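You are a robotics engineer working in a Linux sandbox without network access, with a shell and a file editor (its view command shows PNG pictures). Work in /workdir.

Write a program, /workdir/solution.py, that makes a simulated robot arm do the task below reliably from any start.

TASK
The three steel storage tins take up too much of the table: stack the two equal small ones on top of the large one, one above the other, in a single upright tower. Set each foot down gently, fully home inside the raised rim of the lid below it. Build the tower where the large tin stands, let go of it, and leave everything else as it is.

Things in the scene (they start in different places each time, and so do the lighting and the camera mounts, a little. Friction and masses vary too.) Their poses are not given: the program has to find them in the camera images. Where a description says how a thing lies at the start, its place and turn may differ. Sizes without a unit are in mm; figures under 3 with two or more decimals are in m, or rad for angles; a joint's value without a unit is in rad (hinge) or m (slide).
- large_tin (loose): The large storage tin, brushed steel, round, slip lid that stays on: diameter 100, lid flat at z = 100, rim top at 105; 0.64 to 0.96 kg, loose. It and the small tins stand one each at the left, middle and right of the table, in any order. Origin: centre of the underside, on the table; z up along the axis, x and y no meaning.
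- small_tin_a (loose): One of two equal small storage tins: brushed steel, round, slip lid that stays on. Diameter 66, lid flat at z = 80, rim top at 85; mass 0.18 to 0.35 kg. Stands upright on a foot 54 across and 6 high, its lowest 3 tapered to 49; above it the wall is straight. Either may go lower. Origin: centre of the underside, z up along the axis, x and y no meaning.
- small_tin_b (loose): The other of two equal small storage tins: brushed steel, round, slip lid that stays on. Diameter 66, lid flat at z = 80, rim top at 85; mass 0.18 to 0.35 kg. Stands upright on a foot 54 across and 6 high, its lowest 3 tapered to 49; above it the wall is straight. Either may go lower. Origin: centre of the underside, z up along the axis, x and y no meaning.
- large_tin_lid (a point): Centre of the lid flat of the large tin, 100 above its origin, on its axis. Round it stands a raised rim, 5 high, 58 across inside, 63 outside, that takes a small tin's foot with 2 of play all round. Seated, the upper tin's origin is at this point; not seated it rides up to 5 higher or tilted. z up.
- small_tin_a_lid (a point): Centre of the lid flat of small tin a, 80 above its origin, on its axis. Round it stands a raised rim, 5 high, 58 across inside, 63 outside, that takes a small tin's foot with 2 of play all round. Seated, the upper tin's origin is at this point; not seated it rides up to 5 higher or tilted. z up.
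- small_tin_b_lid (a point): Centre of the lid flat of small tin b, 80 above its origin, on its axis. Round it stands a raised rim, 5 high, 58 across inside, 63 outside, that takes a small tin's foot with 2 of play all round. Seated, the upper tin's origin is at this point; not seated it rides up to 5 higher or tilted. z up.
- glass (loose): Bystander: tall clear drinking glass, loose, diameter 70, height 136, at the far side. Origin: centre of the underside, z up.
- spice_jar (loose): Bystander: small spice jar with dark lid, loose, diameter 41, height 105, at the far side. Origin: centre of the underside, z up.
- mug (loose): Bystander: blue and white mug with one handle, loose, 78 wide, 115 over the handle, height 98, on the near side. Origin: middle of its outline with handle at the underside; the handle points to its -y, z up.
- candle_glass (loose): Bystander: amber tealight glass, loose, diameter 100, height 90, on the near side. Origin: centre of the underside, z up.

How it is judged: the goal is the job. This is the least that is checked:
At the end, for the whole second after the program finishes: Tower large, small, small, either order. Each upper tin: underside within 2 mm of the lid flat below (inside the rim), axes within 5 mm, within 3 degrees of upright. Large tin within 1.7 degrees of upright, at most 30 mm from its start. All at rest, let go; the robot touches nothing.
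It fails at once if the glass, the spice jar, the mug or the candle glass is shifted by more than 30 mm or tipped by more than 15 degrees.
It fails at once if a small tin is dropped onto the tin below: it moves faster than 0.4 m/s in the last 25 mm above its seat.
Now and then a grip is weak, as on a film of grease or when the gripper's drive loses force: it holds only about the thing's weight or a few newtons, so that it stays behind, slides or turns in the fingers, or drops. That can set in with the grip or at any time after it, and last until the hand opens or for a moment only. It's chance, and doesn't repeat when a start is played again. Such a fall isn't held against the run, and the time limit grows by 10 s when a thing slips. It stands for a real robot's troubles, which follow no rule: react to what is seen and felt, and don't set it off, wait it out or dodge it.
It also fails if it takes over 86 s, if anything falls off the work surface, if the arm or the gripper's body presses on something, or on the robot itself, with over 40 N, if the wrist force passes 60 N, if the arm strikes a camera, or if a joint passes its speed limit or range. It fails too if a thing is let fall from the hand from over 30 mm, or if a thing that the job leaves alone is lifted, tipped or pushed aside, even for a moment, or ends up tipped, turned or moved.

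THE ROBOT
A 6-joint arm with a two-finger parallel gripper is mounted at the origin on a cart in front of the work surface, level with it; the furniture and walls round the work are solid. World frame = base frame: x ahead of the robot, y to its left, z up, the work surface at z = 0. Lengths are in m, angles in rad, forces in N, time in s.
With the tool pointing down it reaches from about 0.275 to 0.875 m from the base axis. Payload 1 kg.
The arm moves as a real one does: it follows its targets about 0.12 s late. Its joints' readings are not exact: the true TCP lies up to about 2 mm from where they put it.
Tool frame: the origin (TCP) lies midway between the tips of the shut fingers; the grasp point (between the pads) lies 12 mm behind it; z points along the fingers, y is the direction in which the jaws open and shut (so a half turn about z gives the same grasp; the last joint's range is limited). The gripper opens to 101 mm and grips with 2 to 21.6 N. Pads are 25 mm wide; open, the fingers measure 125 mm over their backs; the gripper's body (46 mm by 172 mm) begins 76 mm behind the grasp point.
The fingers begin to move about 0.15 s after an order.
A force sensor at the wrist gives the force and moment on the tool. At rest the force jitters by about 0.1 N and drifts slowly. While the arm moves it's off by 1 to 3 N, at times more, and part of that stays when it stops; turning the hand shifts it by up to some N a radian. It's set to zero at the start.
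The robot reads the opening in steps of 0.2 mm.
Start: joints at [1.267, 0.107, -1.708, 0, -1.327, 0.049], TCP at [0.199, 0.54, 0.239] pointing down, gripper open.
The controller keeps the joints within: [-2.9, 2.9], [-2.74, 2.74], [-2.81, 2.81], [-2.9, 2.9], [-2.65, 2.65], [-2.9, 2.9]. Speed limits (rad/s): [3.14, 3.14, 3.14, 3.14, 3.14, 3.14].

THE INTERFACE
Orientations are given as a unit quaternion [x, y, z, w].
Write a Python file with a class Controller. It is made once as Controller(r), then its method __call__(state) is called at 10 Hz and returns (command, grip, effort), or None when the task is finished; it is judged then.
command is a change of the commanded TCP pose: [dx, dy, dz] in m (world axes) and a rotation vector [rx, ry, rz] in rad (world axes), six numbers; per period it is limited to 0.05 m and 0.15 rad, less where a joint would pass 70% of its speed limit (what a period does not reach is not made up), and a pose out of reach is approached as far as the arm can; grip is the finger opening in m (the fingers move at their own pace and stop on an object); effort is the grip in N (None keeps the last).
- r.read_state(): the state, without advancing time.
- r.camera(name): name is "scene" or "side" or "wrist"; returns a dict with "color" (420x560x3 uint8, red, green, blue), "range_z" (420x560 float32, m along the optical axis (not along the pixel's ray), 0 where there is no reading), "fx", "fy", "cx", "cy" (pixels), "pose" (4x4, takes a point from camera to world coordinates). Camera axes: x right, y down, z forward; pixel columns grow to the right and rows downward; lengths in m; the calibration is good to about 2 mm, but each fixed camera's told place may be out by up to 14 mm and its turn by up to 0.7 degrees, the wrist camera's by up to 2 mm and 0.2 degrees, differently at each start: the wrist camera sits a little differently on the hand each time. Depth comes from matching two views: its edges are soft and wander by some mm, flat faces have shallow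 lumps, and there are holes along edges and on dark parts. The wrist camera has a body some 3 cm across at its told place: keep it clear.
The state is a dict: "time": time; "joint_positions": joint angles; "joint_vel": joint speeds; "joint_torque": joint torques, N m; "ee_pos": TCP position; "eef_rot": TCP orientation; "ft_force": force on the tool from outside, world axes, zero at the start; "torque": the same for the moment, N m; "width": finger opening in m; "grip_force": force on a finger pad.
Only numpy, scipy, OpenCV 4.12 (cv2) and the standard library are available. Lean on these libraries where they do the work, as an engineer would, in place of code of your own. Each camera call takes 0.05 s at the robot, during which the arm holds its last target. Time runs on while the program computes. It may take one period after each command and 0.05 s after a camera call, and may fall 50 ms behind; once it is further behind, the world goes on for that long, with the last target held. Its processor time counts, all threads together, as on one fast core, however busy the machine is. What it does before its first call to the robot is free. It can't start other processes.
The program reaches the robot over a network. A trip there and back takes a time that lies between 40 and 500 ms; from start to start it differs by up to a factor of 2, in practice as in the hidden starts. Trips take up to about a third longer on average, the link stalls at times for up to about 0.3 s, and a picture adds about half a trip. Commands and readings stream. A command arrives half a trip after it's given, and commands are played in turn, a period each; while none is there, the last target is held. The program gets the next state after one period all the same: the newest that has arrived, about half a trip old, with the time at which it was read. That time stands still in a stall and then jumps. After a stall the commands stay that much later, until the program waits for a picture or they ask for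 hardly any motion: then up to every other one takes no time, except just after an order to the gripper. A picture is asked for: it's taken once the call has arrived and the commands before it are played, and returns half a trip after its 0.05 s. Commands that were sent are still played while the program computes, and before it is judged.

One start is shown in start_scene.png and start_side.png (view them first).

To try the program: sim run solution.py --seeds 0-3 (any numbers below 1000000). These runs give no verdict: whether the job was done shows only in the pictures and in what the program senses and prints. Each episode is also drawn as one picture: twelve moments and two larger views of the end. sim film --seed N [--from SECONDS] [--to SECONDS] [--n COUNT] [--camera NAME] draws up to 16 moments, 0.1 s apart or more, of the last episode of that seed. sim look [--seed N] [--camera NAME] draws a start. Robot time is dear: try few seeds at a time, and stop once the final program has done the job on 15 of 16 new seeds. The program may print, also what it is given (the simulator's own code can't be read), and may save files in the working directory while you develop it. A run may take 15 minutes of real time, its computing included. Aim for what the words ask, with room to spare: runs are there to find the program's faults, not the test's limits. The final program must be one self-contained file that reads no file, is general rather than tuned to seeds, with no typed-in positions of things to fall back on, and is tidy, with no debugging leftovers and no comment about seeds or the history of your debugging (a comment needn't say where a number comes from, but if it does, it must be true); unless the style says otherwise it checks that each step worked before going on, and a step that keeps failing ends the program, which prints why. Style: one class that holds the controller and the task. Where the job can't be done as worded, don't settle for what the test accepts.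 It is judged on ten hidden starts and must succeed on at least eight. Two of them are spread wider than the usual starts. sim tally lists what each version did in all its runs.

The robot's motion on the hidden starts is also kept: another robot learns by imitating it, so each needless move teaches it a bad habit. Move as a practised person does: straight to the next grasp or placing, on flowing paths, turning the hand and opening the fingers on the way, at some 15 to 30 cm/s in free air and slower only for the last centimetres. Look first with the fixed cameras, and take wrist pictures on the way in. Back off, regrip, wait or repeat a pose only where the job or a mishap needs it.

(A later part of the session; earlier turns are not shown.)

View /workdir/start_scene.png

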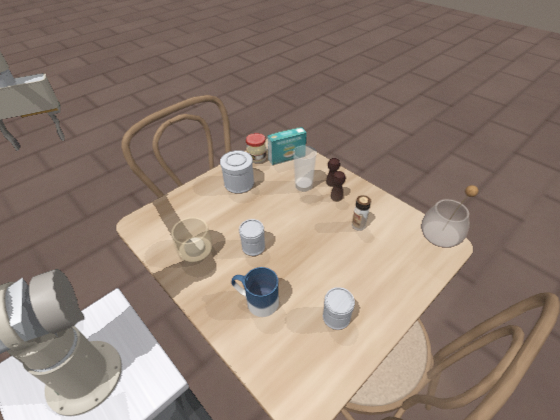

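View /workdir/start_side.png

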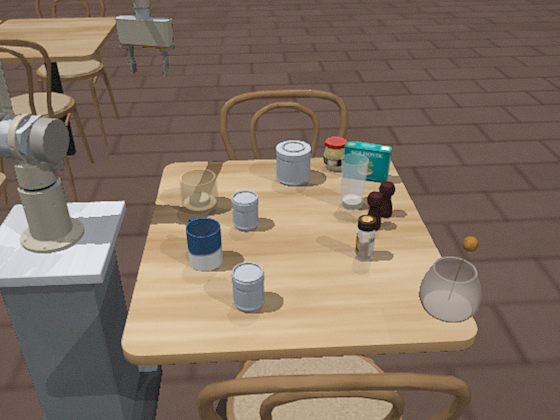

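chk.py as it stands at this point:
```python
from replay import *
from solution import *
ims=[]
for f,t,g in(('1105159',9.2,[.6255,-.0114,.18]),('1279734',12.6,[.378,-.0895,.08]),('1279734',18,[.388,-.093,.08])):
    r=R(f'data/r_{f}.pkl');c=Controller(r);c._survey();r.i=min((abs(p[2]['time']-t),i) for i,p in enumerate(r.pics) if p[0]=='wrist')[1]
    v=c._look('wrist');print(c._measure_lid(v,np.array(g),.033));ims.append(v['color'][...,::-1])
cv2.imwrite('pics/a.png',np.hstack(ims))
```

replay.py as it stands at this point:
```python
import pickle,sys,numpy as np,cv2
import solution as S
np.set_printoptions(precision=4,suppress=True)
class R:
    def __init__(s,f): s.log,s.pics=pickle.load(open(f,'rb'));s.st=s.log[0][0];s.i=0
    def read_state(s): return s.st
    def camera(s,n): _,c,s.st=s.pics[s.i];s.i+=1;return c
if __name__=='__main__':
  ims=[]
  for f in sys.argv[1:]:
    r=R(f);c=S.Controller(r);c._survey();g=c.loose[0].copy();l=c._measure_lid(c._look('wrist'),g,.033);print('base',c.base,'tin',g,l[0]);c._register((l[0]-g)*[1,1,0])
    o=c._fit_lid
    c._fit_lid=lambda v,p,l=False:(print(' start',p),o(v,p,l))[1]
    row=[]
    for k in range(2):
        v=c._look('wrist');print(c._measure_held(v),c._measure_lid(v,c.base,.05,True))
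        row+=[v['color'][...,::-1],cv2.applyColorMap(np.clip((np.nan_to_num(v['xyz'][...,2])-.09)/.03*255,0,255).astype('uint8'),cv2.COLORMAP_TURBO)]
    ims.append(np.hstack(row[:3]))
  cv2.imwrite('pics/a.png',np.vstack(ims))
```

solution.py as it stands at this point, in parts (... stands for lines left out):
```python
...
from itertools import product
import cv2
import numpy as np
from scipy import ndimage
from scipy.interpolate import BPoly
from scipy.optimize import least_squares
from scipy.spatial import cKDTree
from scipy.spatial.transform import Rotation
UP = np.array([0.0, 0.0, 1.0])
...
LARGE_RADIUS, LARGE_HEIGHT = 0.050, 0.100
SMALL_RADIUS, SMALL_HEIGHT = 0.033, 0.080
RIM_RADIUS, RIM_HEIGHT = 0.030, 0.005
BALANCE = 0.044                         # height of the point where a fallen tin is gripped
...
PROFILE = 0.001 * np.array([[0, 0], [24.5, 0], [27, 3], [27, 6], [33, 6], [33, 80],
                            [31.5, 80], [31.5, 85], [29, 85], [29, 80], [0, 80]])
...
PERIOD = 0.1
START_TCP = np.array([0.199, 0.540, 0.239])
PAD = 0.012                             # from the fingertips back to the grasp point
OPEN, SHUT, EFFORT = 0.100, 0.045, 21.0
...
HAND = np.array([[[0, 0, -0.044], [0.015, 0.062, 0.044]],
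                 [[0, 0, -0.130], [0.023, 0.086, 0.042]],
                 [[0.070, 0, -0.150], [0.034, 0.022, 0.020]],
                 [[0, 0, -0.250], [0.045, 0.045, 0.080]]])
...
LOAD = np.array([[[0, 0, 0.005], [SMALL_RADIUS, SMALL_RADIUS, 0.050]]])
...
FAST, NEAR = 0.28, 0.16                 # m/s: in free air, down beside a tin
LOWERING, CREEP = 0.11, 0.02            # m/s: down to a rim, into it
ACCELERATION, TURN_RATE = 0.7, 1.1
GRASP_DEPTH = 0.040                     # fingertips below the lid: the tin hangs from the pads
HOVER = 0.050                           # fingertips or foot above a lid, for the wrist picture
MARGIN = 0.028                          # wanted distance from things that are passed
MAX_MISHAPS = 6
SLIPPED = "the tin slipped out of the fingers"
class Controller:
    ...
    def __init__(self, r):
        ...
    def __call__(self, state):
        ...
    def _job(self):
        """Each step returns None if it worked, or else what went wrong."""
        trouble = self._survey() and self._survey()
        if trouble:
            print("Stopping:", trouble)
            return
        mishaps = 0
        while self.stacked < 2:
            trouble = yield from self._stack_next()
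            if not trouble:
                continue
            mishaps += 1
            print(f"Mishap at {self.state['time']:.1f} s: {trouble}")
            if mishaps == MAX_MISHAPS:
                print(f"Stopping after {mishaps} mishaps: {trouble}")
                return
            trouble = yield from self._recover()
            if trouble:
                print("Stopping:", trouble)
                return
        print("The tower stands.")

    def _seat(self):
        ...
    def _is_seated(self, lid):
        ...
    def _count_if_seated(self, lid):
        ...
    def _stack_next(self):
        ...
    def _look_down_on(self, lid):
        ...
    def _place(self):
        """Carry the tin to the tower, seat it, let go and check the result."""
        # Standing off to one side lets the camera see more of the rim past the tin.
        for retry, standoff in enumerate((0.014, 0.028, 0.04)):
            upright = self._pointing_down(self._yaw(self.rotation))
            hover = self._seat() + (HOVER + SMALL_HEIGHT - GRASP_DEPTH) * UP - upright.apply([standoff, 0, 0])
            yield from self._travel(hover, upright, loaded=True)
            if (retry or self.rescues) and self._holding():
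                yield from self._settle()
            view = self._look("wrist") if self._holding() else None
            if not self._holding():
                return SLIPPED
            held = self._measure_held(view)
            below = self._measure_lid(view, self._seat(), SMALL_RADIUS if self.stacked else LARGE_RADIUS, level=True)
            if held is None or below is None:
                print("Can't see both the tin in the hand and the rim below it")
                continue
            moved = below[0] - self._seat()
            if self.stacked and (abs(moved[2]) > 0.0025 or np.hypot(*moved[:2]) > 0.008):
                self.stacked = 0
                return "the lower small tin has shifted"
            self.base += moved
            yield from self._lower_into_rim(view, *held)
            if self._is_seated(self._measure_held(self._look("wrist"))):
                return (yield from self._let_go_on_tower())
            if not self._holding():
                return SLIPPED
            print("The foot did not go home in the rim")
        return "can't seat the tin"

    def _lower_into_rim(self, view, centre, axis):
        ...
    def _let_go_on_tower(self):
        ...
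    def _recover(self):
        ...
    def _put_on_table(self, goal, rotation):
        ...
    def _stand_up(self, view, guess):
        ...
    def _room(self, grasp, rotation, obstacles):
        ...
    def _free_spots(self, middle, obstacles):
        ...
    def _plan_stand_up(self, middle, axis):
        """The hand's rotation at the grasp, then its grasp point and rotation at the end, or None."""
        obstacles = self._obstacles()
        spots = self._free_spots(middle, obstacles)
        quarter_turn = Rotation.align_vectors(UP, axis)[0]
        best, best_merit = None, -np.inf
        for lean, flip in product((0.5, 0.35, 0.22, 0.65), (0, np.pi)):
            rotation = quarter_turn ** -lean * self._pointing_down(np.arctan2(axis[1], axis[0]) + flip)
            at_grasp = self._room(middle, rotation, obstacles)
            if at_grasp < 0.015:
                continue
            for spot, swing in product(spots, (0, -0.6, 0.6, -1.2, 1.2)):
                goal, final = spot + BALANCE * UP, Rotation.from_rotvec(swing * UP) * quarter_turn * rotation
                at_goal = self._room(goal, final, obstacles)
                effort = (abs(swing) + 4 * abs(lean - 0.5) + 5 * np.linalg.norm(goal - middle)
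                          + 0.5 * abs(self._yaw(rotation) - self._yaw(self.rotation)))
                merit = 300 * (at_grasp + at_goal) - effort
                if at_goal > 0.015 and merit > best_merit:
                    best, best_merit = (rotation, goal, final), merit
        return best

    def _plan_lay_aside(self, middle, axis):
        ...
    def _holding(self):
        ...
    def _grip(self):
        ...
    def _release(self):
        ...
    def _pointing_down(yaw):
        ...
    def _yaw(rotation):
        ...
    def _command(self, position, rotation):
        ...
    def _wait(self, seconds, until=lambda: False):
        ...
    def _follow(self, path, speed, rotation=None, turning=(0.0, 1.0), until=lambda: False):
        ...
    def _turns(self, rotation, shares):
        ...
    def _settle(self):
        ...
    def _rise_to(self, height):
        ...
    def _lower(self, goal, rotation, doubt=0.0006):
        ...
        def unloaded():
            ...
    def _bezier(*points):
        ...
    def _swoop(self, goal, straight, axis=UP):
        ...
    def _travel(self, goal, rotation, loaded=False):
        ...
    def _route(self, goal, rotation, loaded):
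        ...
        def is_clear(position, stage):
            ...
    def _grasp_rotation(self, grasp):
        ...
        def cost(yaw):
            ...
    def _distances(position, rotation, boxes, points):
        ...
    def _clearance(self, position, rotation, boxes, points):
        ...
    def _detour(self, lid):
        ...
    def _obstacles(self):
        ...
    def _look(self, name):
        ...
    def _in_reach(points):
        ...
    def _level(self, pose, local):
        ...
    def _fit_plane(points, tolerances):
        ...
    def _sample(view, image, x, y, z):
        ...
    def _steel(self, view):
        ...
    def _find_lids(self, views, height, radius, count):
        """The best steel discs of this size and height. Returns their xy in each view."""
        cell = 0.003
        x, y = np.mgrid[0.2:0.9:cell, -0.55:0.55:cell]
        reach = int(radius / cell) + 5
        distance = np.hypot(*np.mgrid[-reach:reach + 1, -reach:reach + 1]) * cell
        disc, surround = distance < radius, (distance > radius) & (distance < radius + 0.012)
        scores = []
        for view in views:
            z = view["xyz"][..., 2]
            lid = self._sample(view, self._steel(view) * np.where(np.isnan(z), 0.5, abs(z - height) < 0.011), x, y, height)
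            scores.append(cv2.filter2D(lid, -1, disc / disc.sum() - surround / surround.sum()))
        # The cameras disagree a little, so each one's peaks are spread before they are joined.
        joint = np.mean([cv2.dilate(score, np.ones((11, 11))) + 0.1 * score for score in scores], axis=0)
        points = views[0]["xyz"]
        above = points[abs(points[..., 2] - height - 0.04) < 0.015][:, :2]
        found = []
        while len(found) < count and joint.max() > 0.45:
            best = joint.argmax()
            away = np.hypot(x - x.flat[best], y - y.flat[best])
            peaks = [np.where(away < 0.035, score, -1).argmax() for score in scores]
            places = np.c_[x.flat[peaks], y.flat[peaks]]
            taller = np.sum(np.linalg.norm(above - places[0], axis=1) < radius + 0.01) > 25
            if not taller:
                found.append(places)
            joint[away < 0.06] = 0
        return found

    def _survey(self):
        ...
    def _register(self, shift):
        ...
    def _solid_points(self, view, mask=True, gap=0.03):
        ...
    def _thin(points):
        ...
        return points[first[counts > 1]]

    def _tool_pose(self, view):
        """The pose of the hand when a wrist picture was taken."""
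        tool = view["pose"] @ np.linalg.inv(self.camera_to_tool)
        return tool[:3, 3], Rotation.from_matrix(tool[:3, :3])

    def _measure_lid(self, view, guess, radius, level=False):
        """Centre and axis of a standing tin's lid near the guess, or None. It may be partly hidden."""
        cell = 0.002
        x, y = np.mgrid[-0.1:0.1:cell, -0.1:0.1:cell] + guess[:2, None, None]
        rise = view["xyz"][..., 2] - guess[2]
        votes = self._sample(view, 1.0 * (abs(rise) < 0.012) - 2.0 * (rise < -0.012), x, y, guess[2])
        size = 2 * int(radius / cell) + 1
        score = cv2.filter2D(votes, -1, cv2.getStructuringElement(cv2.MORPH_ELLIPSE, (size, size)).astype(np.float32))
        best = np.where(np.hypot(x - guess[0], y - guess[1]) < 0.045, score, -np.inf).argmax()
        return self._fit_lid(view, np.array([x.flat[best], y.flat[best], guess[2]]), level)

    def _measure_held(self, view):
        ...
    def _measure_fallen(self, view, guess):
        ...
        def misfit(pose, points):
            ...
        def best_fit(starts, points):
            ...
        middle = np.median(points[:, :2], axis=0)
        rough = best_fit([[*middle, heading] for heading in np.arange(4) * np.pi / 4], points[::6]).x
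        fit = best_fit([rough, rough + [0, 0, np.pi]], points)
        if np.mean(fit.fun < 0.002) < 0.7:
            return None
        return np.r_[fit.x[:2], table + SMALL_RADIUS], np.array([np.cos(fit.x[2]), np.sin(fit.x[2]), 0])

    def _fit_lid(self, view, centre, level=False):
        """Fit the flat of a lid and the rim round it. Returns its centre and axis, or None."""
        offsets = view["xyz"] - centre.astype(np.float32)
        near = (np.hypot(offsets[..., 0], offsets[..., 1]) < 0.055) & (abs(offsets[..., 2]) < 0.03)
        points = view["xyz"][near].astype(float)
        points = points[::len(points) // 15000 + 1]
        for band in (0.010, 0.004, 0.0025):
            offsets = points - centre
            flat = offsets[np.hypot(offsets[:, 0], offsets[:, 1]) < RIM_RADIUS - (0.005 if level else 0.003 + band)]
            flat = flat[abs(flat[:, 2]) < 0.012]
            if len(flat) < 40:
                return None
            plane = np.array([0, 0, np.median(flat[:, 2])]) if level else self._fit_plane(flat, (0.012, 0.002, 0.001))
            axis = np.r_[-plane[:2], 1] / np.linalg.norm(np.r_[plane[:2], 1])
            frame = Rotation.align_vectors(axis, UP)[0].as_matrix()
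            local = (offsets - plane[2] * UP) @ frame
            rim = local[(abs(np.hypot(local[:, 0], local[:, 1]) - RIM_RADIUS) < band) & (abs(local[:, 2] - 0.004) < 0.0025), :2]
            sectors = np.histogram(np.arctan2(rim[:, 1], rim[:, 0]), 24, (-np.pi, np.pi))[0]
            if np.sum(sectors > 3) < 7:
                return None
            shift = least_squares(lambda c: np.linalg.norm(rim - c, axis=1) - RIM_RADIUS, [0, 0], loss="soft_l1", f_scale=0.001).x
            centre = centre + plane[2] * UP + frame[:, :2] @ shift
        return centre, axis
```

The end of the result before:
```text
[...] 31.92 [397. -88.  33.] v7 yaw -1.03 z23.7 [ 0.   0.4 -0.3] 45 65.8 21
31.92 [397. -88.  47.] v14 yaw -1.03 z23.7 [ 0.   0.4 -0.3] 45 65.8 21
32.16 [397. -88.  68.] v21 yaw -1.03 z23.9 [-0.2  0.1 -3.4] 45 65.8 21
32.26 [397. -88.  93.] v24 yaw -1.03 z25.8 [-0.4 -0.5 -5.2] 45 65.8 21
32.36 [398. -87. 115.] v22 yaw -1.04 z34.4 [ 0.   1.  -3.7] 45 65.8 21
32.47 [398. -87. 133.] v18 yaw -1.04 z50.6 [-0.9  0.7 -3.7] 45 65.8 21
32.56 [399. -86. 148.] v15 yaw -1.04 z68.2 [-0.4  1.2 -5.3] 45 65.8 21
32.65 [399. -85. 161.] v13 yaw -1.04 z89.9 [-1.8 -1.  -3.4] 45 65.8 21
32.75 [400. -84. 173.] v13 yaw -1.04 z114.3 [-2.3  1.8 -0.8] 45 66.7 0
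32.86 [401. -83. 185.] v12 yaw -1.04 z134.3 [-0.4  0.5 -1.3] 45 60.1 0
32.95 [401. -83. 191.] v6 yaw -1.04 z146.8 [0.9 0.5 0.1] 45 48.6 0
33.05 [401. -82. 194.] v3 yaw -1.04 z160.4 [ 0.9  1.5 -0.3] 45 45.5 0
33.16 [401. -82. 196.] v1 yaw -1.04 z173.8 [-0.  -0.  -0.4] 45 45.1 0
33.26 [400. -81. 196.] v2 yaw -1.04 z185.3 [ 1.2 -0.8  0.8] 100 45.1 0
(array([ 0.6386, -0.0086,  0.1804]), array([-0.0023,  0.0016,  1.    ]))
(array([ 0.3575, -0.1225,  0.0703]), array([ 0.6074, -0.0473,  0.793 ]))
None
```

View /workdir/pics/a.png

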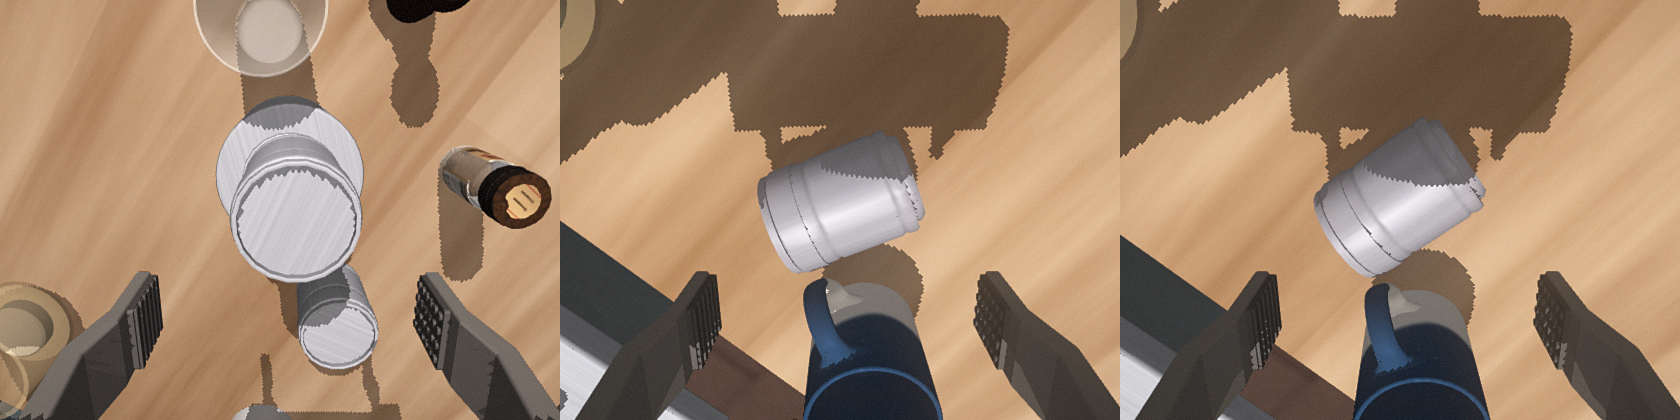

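```bash
cd /workdir; cat edh.py - > ed5.py <<'E'
rep('''frame[:, :2] @ shift
        return centre, axis''','''frame[:, :2] @ shift
        flat = local[(np.hypot(local[:, 0], local[:, 1]) < 0.025) & (abs(local[:, 2]) < 0.0015), :2]
        area = len(np.unique(np.round(flat / 0.003) @ [1e3, 1])) * 0.003 ** 2
        if not hidden and (area < 0.6 * np.pi * 0.025 ** 2 or axis[2] < np.cos(0.55)):
            return None
        return centre, axis''')
s=s.replace("level=False","hidden=False").replace("level=True","hidden=True").replace("if level else","if hidden else").replace("guess[2]]), level)","guess[2]]), hidden)")
rep(", or None. It may be partly hidden.",", or None.")
rep('''Returns its centre and axis, or None."""''','''Returns its centre and axis, or None.

        A lid that is largely hidden by the tin in the hand is taken to be level.
        """''')
rep("joint.max() > 0.45","joint.max() > 0.38")
rep("trouble = self._survey() and self._survey()\n","trouble = self._survey()\n        if trouble:\n            trouble = self._survey()\n")
open('solution.py','w').write(s)
E
python3 ed5.py; python3 chk.py; cat > chk2.py <<'E'
from replay import *
import glob,time
src=open('solution.py').read().replace("            if not taller:","            print('%.2f%s'%(joint.max(),'T'*int(taller)),places[0].round(2),end=' ')\n            if not taller:").replace('> 0.38','> 0.2')
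exec(src)
for f in glob.glob('data/r_*'):
    c=Controller(R(f));t=time.time();c._survey();print('| %.2f'%(time.time()-t))
E
python3 chk2.py; cat solution.py; awk 'length>130' solution.py
```

```text
(array([ 0.6386, -0.0086,  0.1804]), array([-0.0023,  0.0016,  1.    ]))
None
None
0.85 [ 0.66 -0.19] 0.84 [0.63 0.09] 0.74 [0.54 0.21] 0.35 [ 0.64 -0.21] 0.32T [0.79 0.14] 0.22 [ 0.66 -0.24] | 0.09
0.90 [ 0.65 -0.26] 0.83 [ 0.6  -0.08] 0.66 [0.56 0.25] 0.35T [0.73 0.18] 0.22 [ 0.64 -0.31] | 0.08
0.83 [ 0.61 -0.02] 0.80 [ 0.54 -0.12] 0.76 [0.45 0.13] 0.40 [ 0.59 -0.03] 0.36T [0.67 0.01] 0.29 [ 0.37 -0.17] | 0.08
0.86 [ 0.54 -0.13] 0.61 [0.66 0.07] 0.56 [0.4  0.33] 0.24T [0.78 0.14] 0.24 [ 0.58 -0.14] | 0.09
0.81 [0.49 0.15] 0.79 [0.67 0.03] 0.77 [ 0.46 -0.14] 0.44 [0.46 0.12] 0.29T [0.73 0.15] 0.23 [ 0.85 -0.32] | 0.08
0.82 [ 0.59 -0.03] 0.84 [ 0.49 -0.12] 0.64 [0.56 0.25] 0.39 [ 0.58 -0.05] 0.32T [0.76 0.13] 0.20 [0.9  0.25] | 0.08
0.86 [ 0.58 -0.1 ] 0.80 [0.47 0.13] 0.80 [0.69 0.09] 0.45 [ 0.36 -0.08] 0.42 [ 0.34 -0.13] | 0.09
0.89 [ 0.53 -0.2 ] 0.81 [0.48 0.2 ] 0.79 [ 0.67 -0.02] 0.36T [0.73 0.18] 0.27 [ 0.5  -0.22] | 0.09
0.76 [0.56 0.28] 0.80 [ 0.57 -0.27] 0.76 [0.51 0.12] 0.47 [0.54 0.26] 0.29T [0.75 0.13] | 0.10
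0.90 [ 0.54 -0.15] 0.82 [0.61 0.12] 0.81 [0.51 0.08] 0.27T [0.74 0.18] 0.24 [ 0.57 -0.16] | 0.08
0.83 [ 0.65 -0.05] 0.86 [ 0.49 -0.18] 0.54 [0.6  0.26] 0.43 [ 0.37 -0.11] 0.38 [ 0.34 -0.17] | 0.08
0.93 [ 0.63 -0.21] 0.76 [0.58 0.07] 0.66 [0.42 0.3 ] 0.32 [ 0.6  -0.23] | 0.08
0.66 [0.54 0.3 ] 0.85 [ 0.53 -0.19] 0.77 [0.54 0.05] 0.48 [0.53 0.28] 0.27T [0.77 0.12] 0.25 [0.57 0.36] | 0.08
0.86 [ 0.5  -0.16] 0.80 [0.7  0.03] 0.78 [0.48 0.17] 0.37T [0.76 0.15] 0.31 [ 0.47 -0.18] 0.29 [ 0.34 -0.16] | 0.08
0.84 [ 0.6  -0.03] 0.80 [ 0.64 -0.15] 0.69 [0.6 0.2] 0.37 [ 0.33 -0.13] 0.35 [ 0.36 -0.09] | 0.09
"""Stack the two small storage tins on the large one.

The fixed cameras find the tins and map whatever else stands on the table. The wrist camera
measures each lid on the way in. Above the tower, one picture shows both the tin in the hand
and the rim below it, so calibration errors cancel in the offset between the two.
"""
from itertools import product

import cv2
import numpy as np
from scipy import ndimage
from scipy.interpolate import BPoly
from scipy.optimize import least_squares
from scipy.spatial import cKDTree
from scipy.spatial.transform import Rotation

UP = np.array([0.0, 0.0, 1.0])

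# The tins (m). Heights are those of the lid flat.
LARGE_RADIUS, LARGE_HEIGHT = 0.050, 0.100
SMALL_RADIUS, SMALL_HEIGHT = 0.033, 0.080
RIM_RADIUS, RIM_HEIGHT = 0.030, 0.005
BALANCE = 0.044                         # height of the point where a fallen tin is gripped
# Half section of a small tin from foot to lid: radius, height.
PROFILE = 0.001 * np.array([[0, 0], [24.5, 0], [27, 3], [27, 6], [33, 6], [33, 80],
                            [31.5, 80], [31.5, 85], [29, 85], [29, 80], [0, 80]])

# The robot.
PERIOD = 0.1
START_TCP = np.array([0.199, 0.540, 0.239])
PAD = 0.012                             # from the fingertips back to the grasp point
OPEN, SHUT, EFFORT = 0.100, 0.045, 21.0
# Fingers, body, camera and wrist as boxes in the tool frame: centre, half size.
HAND = np.array([[[0, 0, -0.044], [0.015, 0.062, 0.044]],
                 [[0, 0, -0.130], [0.023, 0.086, 0.042]],
                 [[0.070, 0, -0.150], [0.034, 0.022, 0.020]],
                 [[0, 0, -0.250], [0.045, 0.045, 0.080]]])
# The tin in the hand, with room for it to slide down.
LOAD = np.array([[[0, 0, 0.005], [SMALL_RADIUS, SMALL_RADIUS, 0.050]]])

# The motion.
FAST, NEAR = 0.28, 0.16                 # m/s: in free air, down beside a tin
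LOWERING, CREEP = 0.11, 0.02            # m/s: down to a rim, into it
ACCELERATION, TURN_RATE = 0.7, 1.1
GRASP_DEPTH = 0.040                     # fingertips below the lid: the tin hangs from the pads
HOVER = 0.050                           # fingertips or foot above a lid, for the wrist picture
MARGIN = 0.028                          # wanted distance from things that are passed

MAX_MISHAPS = 6
SLIPPED = "the tin slipped out of the fingers"


class Controller:
    """The task is a generator that yields one command per period."""

    def __init__(self, r):
        cv2.setNumThreads(1)
        self.robot = r
        self.state = r.read_state()
        self.position = START_TCP.copy()    # commanded pose and opening
        self.rotation = self._pointing_down(self._yaw(Rotation.from_quat(self.state["eef_rot"])))
        self.opening = self.state["width"]
        self.last_step = np.zeros(3)
        self.camera_to_tool = None
        self.shifts = None                  # correction of each fixed camera's place
        self.registered = False             # whether the wrist camera has corrected the map
        self.clutter = None                 # points on everything that isn't a tin
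        self.table = None                   # points with bare table all round them
        self.base = None                    # centre of the large tin's lid
        self.loose = []                     # centres of the lids of the tins still to stack
        self.vacated = None                 # the spot on the table that a tin was last taken from
        self.stacked = 0                    # small tins known to be home on the tower
        self.rescues = 0                    # tries at standing a fallen tin up
        self.job = self._job()

    def __call__(self, state):
        self.state = state
        return next(self.job, None)

    # ------------------------------------------------------------------ the task

    def _job(self):
        """Each step returns None if it worked, or else what went wrong."""
        trouble = self._survey()
        if trouble:
            trouble = self._survey()
        if trouble:
            print("Stopping:", trouble)
            return
        mishaps = 0
        while self.stacked < 2:
            trouble = yield from self._stack_next()
            if not trouble:
                continue
            mishaps += 1
            print(f"Mishap at {self.state['time']:.1f} s: {trouble}")
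            if mishaps == MAX_MISHAPS:
                print(f"Stopping after {mishaps} mishaps: {trouble}")
                return
            trouble = yield from self._recover()
            if trouble:
                print("Stopping:", trouble)
                return
        print("The tower stands.")

    def _seat(self):
        """Centre of the top lid of the tower."""
        return self.base + self.stacked * SMALL_HEIGHT * UP

    def _is_seated(self, lid):
        """Whether the small tin with this lid (centre, axis) is fully home on the tower.

        Only inside the rim can it stand upright at the height of the lid flat.
        """
        if lid is None:
            return False
        centre, axis = lid
        offset = centre - SMALL_HEIGHT * axis - self._seat()
        return abs(offset[2]) < 0.0015 and np.hypot(*offset[:2]) < 0.03 and axis[2] > np.cos(np.radians(2))

    def _count_if_seated(self, lid):
        """Add a tin that stands free to the tower if it is home."""
        seated = self._is_seated(lid)
        if seated:
            self.base[:2] = lid[0][:2]
            self.stacked += 1
        return seated

    def _stack_next(self):
        """Fly to the next tin, measure it from above, grip it and put it on the tower."""
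        guess = self.loose.pop(0)
        view = yield from self._look_down_on(guess)
        lid = self._measure_lid(view, guess, SMALL_RADIUS)
        on_table = guess[2] < LARGE_HEIGHT
        if lid is None and on_table:
            return (yield from self._stand_up(view, guess))
        if lid is None:
            return "can't make out the tin on the tower"
        if self._count_if_seated(lid):
            return None

        centre, axis = lid
        if not self.registered:
            self._register((centre - guess) * [1, 1, 0])
        if on_table:
            self.vacated, axis = centre - SMALL_HEIGHT * UP, UP
        rotation = Rotation.align_vectors(axis, UP)[0] * self.rotation
        path = self._swoop(centre - GRASP_DEPTH * axis, GRASP_DEPTH + 0.01, axis)
        yield from self._follow(path, NEAR, rotation, (0.0, 0.5))
        return (yield from self._grip()) or (yield from self._place())

    def _look_down_on(self, lid):
        self.opening = OPEN
        yield from self._travel(lid + HOVER * UP, self._grasp_rotation(lid - GRASP_DEPTH * UP))
        return self._look("wrist")

    def _place(self):
        """Carry the tin to the tower, seat it, let go and check the result."""
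        # Standing off to one side lets the camera see more of the rim past the tin.
        for retry, standoff in enumerate((0.014, 0.028, 0.04)):
            upright = self._pointing_down(self._yaw(self.rotation))
            hover = self._seat() + (HOVER + SMALL_HEIGHT - GRASP_DEPTH) * UP - upright.apply([standoff, 0, 0])
            yield from self._travel(hover, upright, loaded=True)
            if (retry or self.rescues) and self._holding():
                yield from self._settle()
            view = self._look("wrist") if self._holding() else None
            if not self._holding():
                return SLIPPED
            held = self._measure_held(view)
            below = self._measure_lid(view, self._seat(), SMALL_RADIUS if self.stacked else LARGE_RADIUS, hidden=True)
            if held is None or below is None:
                print("Can't see both the tin in the hand and the rim below it")
                continue
            moved = below[0] - self._seat()
            if self.stacked and (abs(moved[2]) > 0.0025 or np.hypot(*moved[:2]) > 0.008):
                self.stacked = 0
                return "the lower small tin has shifted"
            self.base += moved
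            yield from self._lower_into_rim(view, *held)
            if self._is_seated(self._measure_held(self._look("wrist"))):
                return (yield from self._let_go_on_tower())
            if not self._holding():
                return SLIPPED
            print("The foot did not go home in the rim")
        return "can't seat the tin"

    def _lower_into_rim(self, view, centre, axis):
        """Bring the tin upright and its foot onto the seat, however it sits in the hand."""
        tool_position, tool_rotation = self._tool_pose(view)
        foot, axis = tool_rotation.inv().apply([centre - SMALL_HEIGHT * axis - tool_position, axis])
        rotation = Rotation.align_vectors(UP, self.rotation.apply(axis))[0] * self.rotation
        yield from self._lower(self._seat() - rotation.apply(foot), rotation)

    def _let_go_on_tower(self):
        top = self._seat() + SMALL_HEIGHT * UP
        trouble = yield from self._release()
        if trouble:
            return trouble
        if self.stacked == 1:
            yield from self._rise_to(top[2] + HOVER)
        if not self._count_if_seated(self._fit_lid(self._look("wrist"), top)):
            return "the tin is not in its seat after letting go"
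        return None

    # ------------------------------------------------------------------ mishaps

    def _recover(self):
        """Empty the hand, then find out with the fixed cameras where the small tins are now."""
        if self._holding() and self.position[2] > LARGE_HEIGHT:
            yield from self._put_on_table(self.vacated + (SMALL_HEIGHT - GRASP_DEPTH) * UP,
                                          self._grasp_rotation(self.vacated + GRASP_DEPTH * UP))
        elif self._holding():
            yield from self._release()
        self.opening = OPEN
        at_tower = np.linalg.norm((self.position - self.base)[:2]) < 0.1
        yield from self._rise_to(at_tower * self._seat()[2] + SMALL_HEIGHT + HOVER)

        views = [self._look("scene"), self._look("side")]
        points = self._thin(np.vstack([self._solid_points(view, self._steel(view)) + shift
                                       for view, shift in zip(views, self.shifts)]))
        on_tower = np.linalg.norm((points - self.base)[:, :2], axis=1) < LARGE_RADIUS + 0.012
        storeys = sum(np.sum(abs(points[on_tower, 2] - LARGE_HEIGHT - (i + 0.65) * SMALL_HEIGHT) < 0.02) > 12 for i in (0, 1))
        self.stacked = min(self.stacked, storeys)
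        self.loose = [self.base + i * SMALL_HEIGHT * UP for i in range(storeys, self.stacked, -1)]

        tops = points[~on_tower & (abs(points[:, 2] - 0.072) < 0.025), :2]
        tops = tops[cKDTree(self.clutter[:, :2]).query(tops)[0] > 0.012]
        found = []
        while len(found) < 2 - storeys and len(tops):
            crowd = cKDTree(tops).query_ball_point(tops, 0.04, return_length=True)
            if crowd.max() < 15:
                break
            tin = np.linalg.norm(tops - tops[crowd.argmax()], axis=1) < 0.06
            found.append(np.r_[tops[tin].mean(axis=0), SMALL_HEIGHT])
            tops = tops[~tin]
        self.loose += sorted(found, key=self._detour)
        if len(found) < 2 - storeys:
            return "a small tin is nowhere to be seen"
        return None

    def _put_on_table(self, goal, rotation):
        yield from self._travel(goal + HOVER * UP, rotation, loaded=True)
        if not self._holding():
            return SLIPPED
        yield from self._settle()
        yield from self._lower(goal, rotation, doubt=0.004)
        return (yield from self._release())

    def _stand_up(self, view, guess):
        """Grip a fallen tin with the hand leaning to its lid end, turn it upright and set it down.

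        If the hand has no room to lean, first lay the tin where it has.
        """
        fallen = self._measure_fallen(view, guess)
        if fallen is None:
            return "no tin on its foot or its side where one was expected"
        plan = self._plan_stand_up(*fallen) or self._plan_lay_aside(*fallen)
        self.rescues += 1
        if plan is None or self.rescues > MAX_MISHAPS:
            return "can't stand the fallen tin up"
        rotation, goal, final = plan
        back = rotation.apply(-UP)
        yield from self._travel(fallen[0] + 0.08 * back, rotation)
        yield from self._settle()
        again = self._measure_fallen(self._look("wrist"), fallen[0])
        if again is None or np.linalg.norm(again[0] - fallen[0]) > 0.025 or again[1] @ fallen[1] < 0.95:
            return "the fallen tin does not lie as it did"
        rotation = Rotation.align_vectors(again[1], fallen[1])[0] * rotation
        yield from self._follow(self._swoop(again[0] - PAD * back, 0.06, back), NEAR, rotation, (0.0, 0.4))
        back = final.apply(-UP)
        trouble = (yield from self._grip()) or (yield from self._put_on_table(goal - PAD * back, final))
        if trouble:
            return trouble
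        self.loose.insert(0, np.r_[goal[:2], SMALL_HEIGHT])
        yield from self._follow(np.linspace(self.position, self.loose[0] + 0.02 * back + 0.02 * UP), FAST)
        return None

    def _room(self, grasp, rotation, obstacles):
        """Clearance of a leaning hand with its grasp point here, up to MARGIN; 0 if the arm can't pose so."""
        forward, outward = rotation.apply(UP), grasp[:2] / np.linalg.norm(grasp[:2])
        position = grasp + PAD * forward
< truncated lines 300-497 >
... - end)[:2]) for end, room in ends))
            return self._clearance(position, stage, boxes, obstacles) >= wanted

        for extra in np.arange(0, 0.2, 0.015):
            first = np.r_[free[:2], max(free[2], goal[2]) + bow] if rise else free + across / 3
            second = goal - 0.15 * across + (bow + 0.6 * max(free[2] - goal[2], 0)) * UP
            arc = self._bezier(free, first + 1.5 * extra * UP, second + extra * UP, goal)
            length = np.r_[0, np.cumsum(np.linalg.norm(np.diff(arc, axis=0), axis=1) + 1e-7)]
            if all(map(is_clear, arc[::4], self._turns(rotation, np.sin(length[::4] / length[-1] * np.pi / 2) ** 2))):
                break
        path = np.vstack([np.linspace(start, free, 20)[:-1], arc]) if rise else arc
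        return path, (min(rise / (rise + length[-1]), 0.8), 1.0)

    def _grasp_rotation(self, grasp):
        """The least turn of the hand that leaves room round it at the grasp."""
        obstacles = self._obstacles()
        obstacles = obstacles[np.linalg.norm(obstacles[:, :2] - grasp[:2], axis=1) < 0.15]
        now = self._yaw(self.rotation)

        def cost(yaw):
            room = min(self._clearance(grasp + lift * UP, self._pointing_down(yaw), HAND, obstacles) for lift in (0, 0.05))
            return abs(yaw - now) + 200 * max(0.0, MARGIN + 0.007 - room)

        return self._pointing_down(min([np.clip(now, -1.9, 1.9), *np.linspace(-1.9, 1.9, 27)], key=cost))

    @staticmethod
    def _distances(position, rotation, boxes, points):
        """Distance of each point from the nearest of some boxes in the tool frame."""
        local = (points - position) @ rotation.as_matrix()
        outside = np.maximum(abs(local - boxes[:, :1]) - boxes[:, 1:], 0)
        return np.sqrt(np.einsum("ijk,ijk->ij", outside, outside).min(axis=0))

    def _clearance(self, position, rotation, boxes, points):
        return self._distances(position, rotation, boxes, points).min(initial=1.0)

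    def _detour(self, lid):
        """Taking first the tin for which this is least makes the whole way shortest."""
        return np.linalg.norm(lid - self.position) - np.linalg.norm(lid - self.base)

    def _obstacles(self):
        """Points on the clutter, the tower and the tins that wait."""
        tins = [(self.base, LARGE_RADIUS), (self._seat(), SMALL_RADIUS)] + [(lid, SMALL_RADIUS) for lid in self.loose]
        angles = np.linspace(0, 2 * np.pi, 20, endpoint=False)
        disc = np.vstack([np.c_[np.cos(angles), np.sin(angles), 0 * angles], np.zeros(3)])
        rings = [lid + radius * disc - depth * UP for lid, radius in tins for depth in np.arange(-RIM_HEIGHT, 0.08, 0.025)]
        return np.vstack([self.clutter, *rings])

    # ------------------------------------------------------------------ seeing

    def _look(self, name):
        """A picture, with "xyz": the world point of each pixel, NaN without a reading."""
        view = dict(self.robot.camera(name))
        self.state = self.robot.read_state()
        depth = np.where(view["range_z"] > 0, view["range_z"], np.nan).astype(np.float32)
        rows, columns = np.indices(depth.shape, np.float32, sparse=True)
        local = np.dstack([(columns - view["cx"]) / view["fx"] * depth, (rows - view["cy"]) / view["fy"] * depth, depth])
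        if name != "wrist":
            view["pose"] = self._level(view["pose"], local[::4, ::4].reshape(-1, 3))
        view["xyz"] = cv2.transform(local.astype(np.float32), view["pose"][:3])
        return view

    @staticmethod
    def _in_reach(points):
        return (points[..., 0] > 0.18) & (np.hypot(points[..., 0], points[..., 1]) < 1.0)

    def _level(self, pose, local):
        """Correct a fixed camera's pose so that the table lies at z = 0."""
        points = local @ pose[:3, :3].T + pose[:3, 3]
        points = points[self._in_reach(points) & (abs(points[:, 2]) < 0.04)]
        plane = self._fit_plane(points, (0.015, 0.008, 0.004))
        tilt = Rotation.from_rotvec([-plane[1], plane[0], 0])
        pose = pose.copy()
        pose[:3, :3] = tilt.as_matrix() @ pose[:3, :3]
        pose[2, 3] -= plane @ [*pose[:2, 3], 1]
        return pose

    @staticmethod
    def _fit_plane(points, tolerances):
        """(a, b, c) of z = a x + b y + c, leaving out points beyond ever tighter tolerances."""
        design = np.c_[points[:, :2], np.ones(len(points))]
        plane = np.array([0, 0, np.median(points[:, 2])])
        for tolerance in tolerances:
            near = abs(design @ plane - points[:, 2]) < tolerance
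            plane = np.linalg.lstsq(design[near], points[near, 2], rcond=None)[0]
        return plane

    @staticmethod
    def _sample(view, image, x, y, z):
        """Values of an image at the pixels where a level grid of world points appears."""
        local = (np.dstack([x, y, np.full_like(x, z)]) - view["pose"][:3, 3]) @ view["pose"][:3, :3]
        pixels = local[..., :2] / local[..., 2:] * [view["fx"], view["fy"]] + [view["cx"], view["cy"]]
        return cv2.remap(image.astype(np.float32), pixels.astype(np.float32), None, cv2.INTER_NEAREST)

    def _steel(self, view):
        """Pixels that are nearly grey, and bluer than the wood of the table."""
        red, green, blue = cv2.split(view["color"].astype(np.float32) + 1)
        table = self._in_reach(view["xyz"]) & (abs(view["xyz"][..., 2]) < 0.005)
        blueness = blue / red
        return (blueness > 1.25 * np.median(blueness[table])) & (blueness < 1.4) & (abs(green / red - 1) < 0.25)

    def _find_lids(self, views, height, radius, count):
        """The best steel discs of this size and height. Returns their xy in each view."""
        cell = 0.003
        x, y = np.mgrid[0.2:0.9:cell, -0.55:0.55:cell]
        reach = int(radius / cell) + 5
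        distance = np.hypot(*np.mgrid[-reach:reach + 1, -reach:reach + 1]) * cell
        disc, surround = distance < radius, (distance > radius) & (distance < radius + 0.012)
        scores = []
        for view in views:
            z = view["xyz"][..., 2]
            lid = self._sample(view, self._steel(view) * np.where(np.isnan(z), 0.5, abs(z - height) < 0.011), x, y, height)
            scores.append(cv2.filter2D(lid, -1, disc / disc.sum() - surround / surround.sum()))
        # The cameras disagree a little, so each one's peaks are spread before they are joined.
        joint = np.mean([cv2.dilate(score, np.ones((11, 11))) + 0.1 * score for score in scores], axis=0)
        points = views[0]["xyz"]
        above = points[abs(points[..., 2] - height - 0.04) < 0.015][:, :2]
        found = []
        while len(found) < count and joint.max() > 0.38:
            best = joint.argmax()
            away = np.hypot(x - x.flat[best], y - y.flat[best])
            peaks = [np.where(away < 0.035, score, -1).argmax() for score in scores]
            places = np.c_[x.flat[peaks], y.flat[peaks]]
            taller = np.sum(np.linalg.norm(above - places[0], axis=1) < radius + 0.01) > 25
            if not taller:
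                found.append(places)
            joint[away < 0.06] = 0
        return found

    def _survey(self):
        """Find the tins and map the rest with the fixed cameras."""
        views = [self._look("scene"), self._look("side")]
        large = self._find_lids(views, LARGE_HEIGHT, LARGE_RADIUS, 1)
        if not large:
            return "can't find the large tin"
        small = self._find_lids(views, SMALL_HEIGHT + 0.002, SMALL_RADIUS, 4)
        small = [tin for tin in small if np.linalg.norm(tin[0] - large[0][0]) > 0.07][:2]
        if len(small) < 2:
            return "can't find both small tins"
        places = np.array(large + small)
        centres = places.mean(axis=1)
        self.base = np.r_[centres[0], LARGE_HEIGHT]
        self.loose = sorted((np.r_[centre, SMALL_HEIGHT] for centre in centres[1:]), key=self._detour)
        self.shifts = np.c_[(centres[:, None] - places).mean(axis=0), np.zeros(2)]
        points = self._thin(np.vstack([self._solid_points(view) + shift for view, shift in zip(views, self.shifts)]))
        gaps = np.linalg.norm(points[:, None, :2] - centres, axis=2) - [LARGE_RADIUS, SMALL_RADIUS, SMALL_RADIUS]
        self.clutter = points[gaps.min(axis=1) > 0.015]
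        table = np.vstack([view["xyz"][abs(view["xyz"][..., 2]) < 0.006] + shift for view, shift in zip(views, self.shifts)])
        table = self._thin(table[self._in_reach(table)] * [1, 1, 0])
        self.table = table[cKDTree(table).query_ball_point(table, 0.05, return_length=True) > 70]

        camera = self._look("wrist")["pose"]
        tool = np.eye(4)
        tool[:3, :3], tool[:3, 3] = Rotation.from_quat(self.state["eef_rot"]).as_matrix(), self.state["ee_pos"]
        self.camera_to_tool = np.linalg.inv(tool) @ camera
        return None

    def _register(self, shift):
        """Correct the map by the error found at one tin, of which only a part is common to all things."""
        for points in (self.base, self.clutter, self.shifts, *self.loose):
            points += 0.6 * shift
        self.registered = True

    def _solid_points(self, view, mask=True, gap=0.03):
        """Points above the table and a gap away from the hand, without the smears that trail behind edges."""
        jump = cv2.morphologyEx(view["range_z"], cv2.MORPH_GRADIENT, np.ones((3, 3)))
        points = view["xyz"][(jump < 0.025) & mask]
        points = points[self._in_reach(points) & (points[:, 2] > 0.02) & (points[:, 2] < 0.27)]
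        return points[self._distances(self.position, self.rotation, HAND, points) > gap]

    @staticmethod
    def _thin(points):
        """One point for each well-filled centimetre cube."""
        _, first, counts = np.unique(np.round(points / 0.01) @ [1e6, 1e3, 1], return_index=True, return_counts=True)
        return points[first[counts > 1]]

    def _tool_pose(self, view):
        """The pose of the hand when a wrist picture was taken."""
        tool = view["pose"] @ np.linalg.inv(self.camera_to_tool)
        return tool[:3, 3], Rotation.from_matrix(tool[:3, :3])

    def _measure_lid(self, view, guess, radius, hidden=False):
        """Centre and axis of a standing tin's lid near the guess, or None."""
        cell = 0.002
        x, y = np.mgrid[-0.1:0.1:cell, -0.1:0.1:cell] + guess[:2, None, None]
        rise = view["xyz"][..., 2] - guess[2]
        votes = self._sample(view, 1.0 * (abs(rise) < 0.012) - 2.0 * (rise < -0.012), x, y, guess[2])
        size = 2 * int(radius / cell) + 1
        score = cv2.filter2D(votes, -1, cv2.getStructuringElement(cv2.MORPH_ELLIPSE, (size, size)).astype(np.float32))
        best = np.where(np.hypot(x - guess[0], y - guess[1]) < 0.045, score, -np.inf).argmax()
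        return self._fit_lid(view, np.array([x.flat[best], y.flat[best], guess[2]]), hidden)

    def _measure_held(self, view):
        """Centre and axis of the lid of the tin between the fingers, or None."""
        position, _ = self._tool_pose(view)
        points = view["xyz"][::2, ::2].reshape(-1, 3) - position
        points = points[(np.hypot(points[:, 0], points[:, 1]) < 0.015) & (abs(points[:, 2] - 0.03) < 0.045)]
        if len(points) < 50:
            return None
        return self._fit_lid(view, position + np.median(points[:, 2]) * UP)

    def _measure_fallen(self, view, guess):
        """Grasp point and direction from foot to lid of a tin that lies near the guess, or None."""
        heights = view["xyz"][..., 2]
        table = np.median(heights[abs(heights) < 0.01])
        points = self._solid_points(view, heights < 0.075, gap=0.005)
        points = points[(np.linalg.norm((points - guess)[:, :2], axis=1) < 0.09) & (points[:, 2] > 0.035)]
        points = points[::len(points) // 1500 + 1]
        points = points[cKDTree(self._obstacles()[:, :2]).query(points[:, :2])[0] > 0.01]
        if len(points) < 200:
            return None
        edges = np.diff(PROFILE, axis=0)

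        def misfit(pose, points):
            offsets = points - [*pose[:2], table + SMALL_RADIUS]
            along = offsets[:, :2] @ [np.cos(pose[2]), np.sin(pose[2])]
            section = np.c_[np.sqrt(abs(np.sum(offsets ** 2, axis=1) - along ** 2)), along + BALANCE][:, None] - PROFILE[:-1]
            share = np.clip(np.sum(section * edges, axis=2) / np.sum(edges ** 2, axis=1), 0, 1)
            return np.linalg.norm(section - share[..., None] * edges, axis=2).min(axis=1)

        def best_fit(starts, points):
            fits = [least_squares(misfit, start, args=(points,), loss="cauchy", f_scale=0.002,
                                  x_scale=[0.01, 0.01, 0.3], max_nfev=20) for start in starts]
            return min(fits, key=lambda fit: fit.cost)

        middle = np.median(points[:, :2], axis=0)
        rough = best_fit([[*middle, heading] for heading in np.arange(4) * np.pi / 4], points[::6]).x
        fit = best_fit([rough, rough + [0, 0, np.pi]], points)
        if np.mean(fit.fun < 0.002) < 0.7:
            return None
        return np.r_[fit.x[:2], table + SMALL_RADIUS], np.array([np.cos(fit.x[2]), np.sin(fit.x[2]), 0])

    def _fit_lid(self, view, centre, hidden=False):
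        """Fit the flat of a lid and the rim round it. Returns its centre and axis, or None.

        A lid that is largely hidden by the tin in the hand is taken to be level.
        """
        offsets = view["xyz"] - centre.astype(np.float32)
        near = (np.hypot(offsets[..., 0], offsets[..., 1]) < 0.055) & (abs(offsets[..., 2]) < 0.03)
        points = view["xyz"][near].astype(float)
        points = points[::len(points) // 15000 + 1]
        for band in (0.010, 0.004, 0.0025):
            offsets = points - centre
            flat = offsets[np.hypot(offsets[:, 0], offsets[:, 1]) < RIM_RADIUS - (0.005 if hidden else 0.003 + band)]
            flat = flat[abs(flat[:, 2]) < 0.012]
            if len(flat) < 40:
                return None
            plane = np.array([0, 0, np.median(flat[:, 2])]) if hidden else self._fit_plane(flat, (0.012, 0.002, 0.001))
            axis = np.r_[-plane[:2], 1] / np.linalg.norm(np.r_[plane[:2], 1])
            frame = Rotation.align_vectors(axis, UP)[0].as_matrix()
            local = (offsets - plane[2] * UP) @ frame
            rim = local[(abs(np.hypot(local[:, 0], local[:, 1]) - RIM_RADIUS) < band) & (abs(local[:, 2] - 0.004) < 0.0025), :2]
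            sectors = np.histogram(np.arctan2(rim[:, 1], rim[:, 0]), 24, (-np.pi, np.pi))[0]
            if np.sum(sectors > 3) < 7:
                return None
            shift = least_squares(lambda c: np.linalg.norm(rim - c, axis=1) - RIM_RADIUS, [0, 0], loss="soft_l1", f_scale=0.001).x
            centre = centre + plane[2] * UP + frame[:, :2] @ shift
        flat = local[(np.hypot(local[:, 0], local[:, 1]) < 0.025) & (abs(local[:, 2]) < 0.0015), :2]
        area = len(np.unique(np.round(flat / 0.003) @ [1e3, 1])) * 0.003 ** 2
        if not hidden and (area < 0.6 * np.pi * 0.025 ** 2 or axis[2] < np.cos(0.55)):
            return None
        return centre, axis
```

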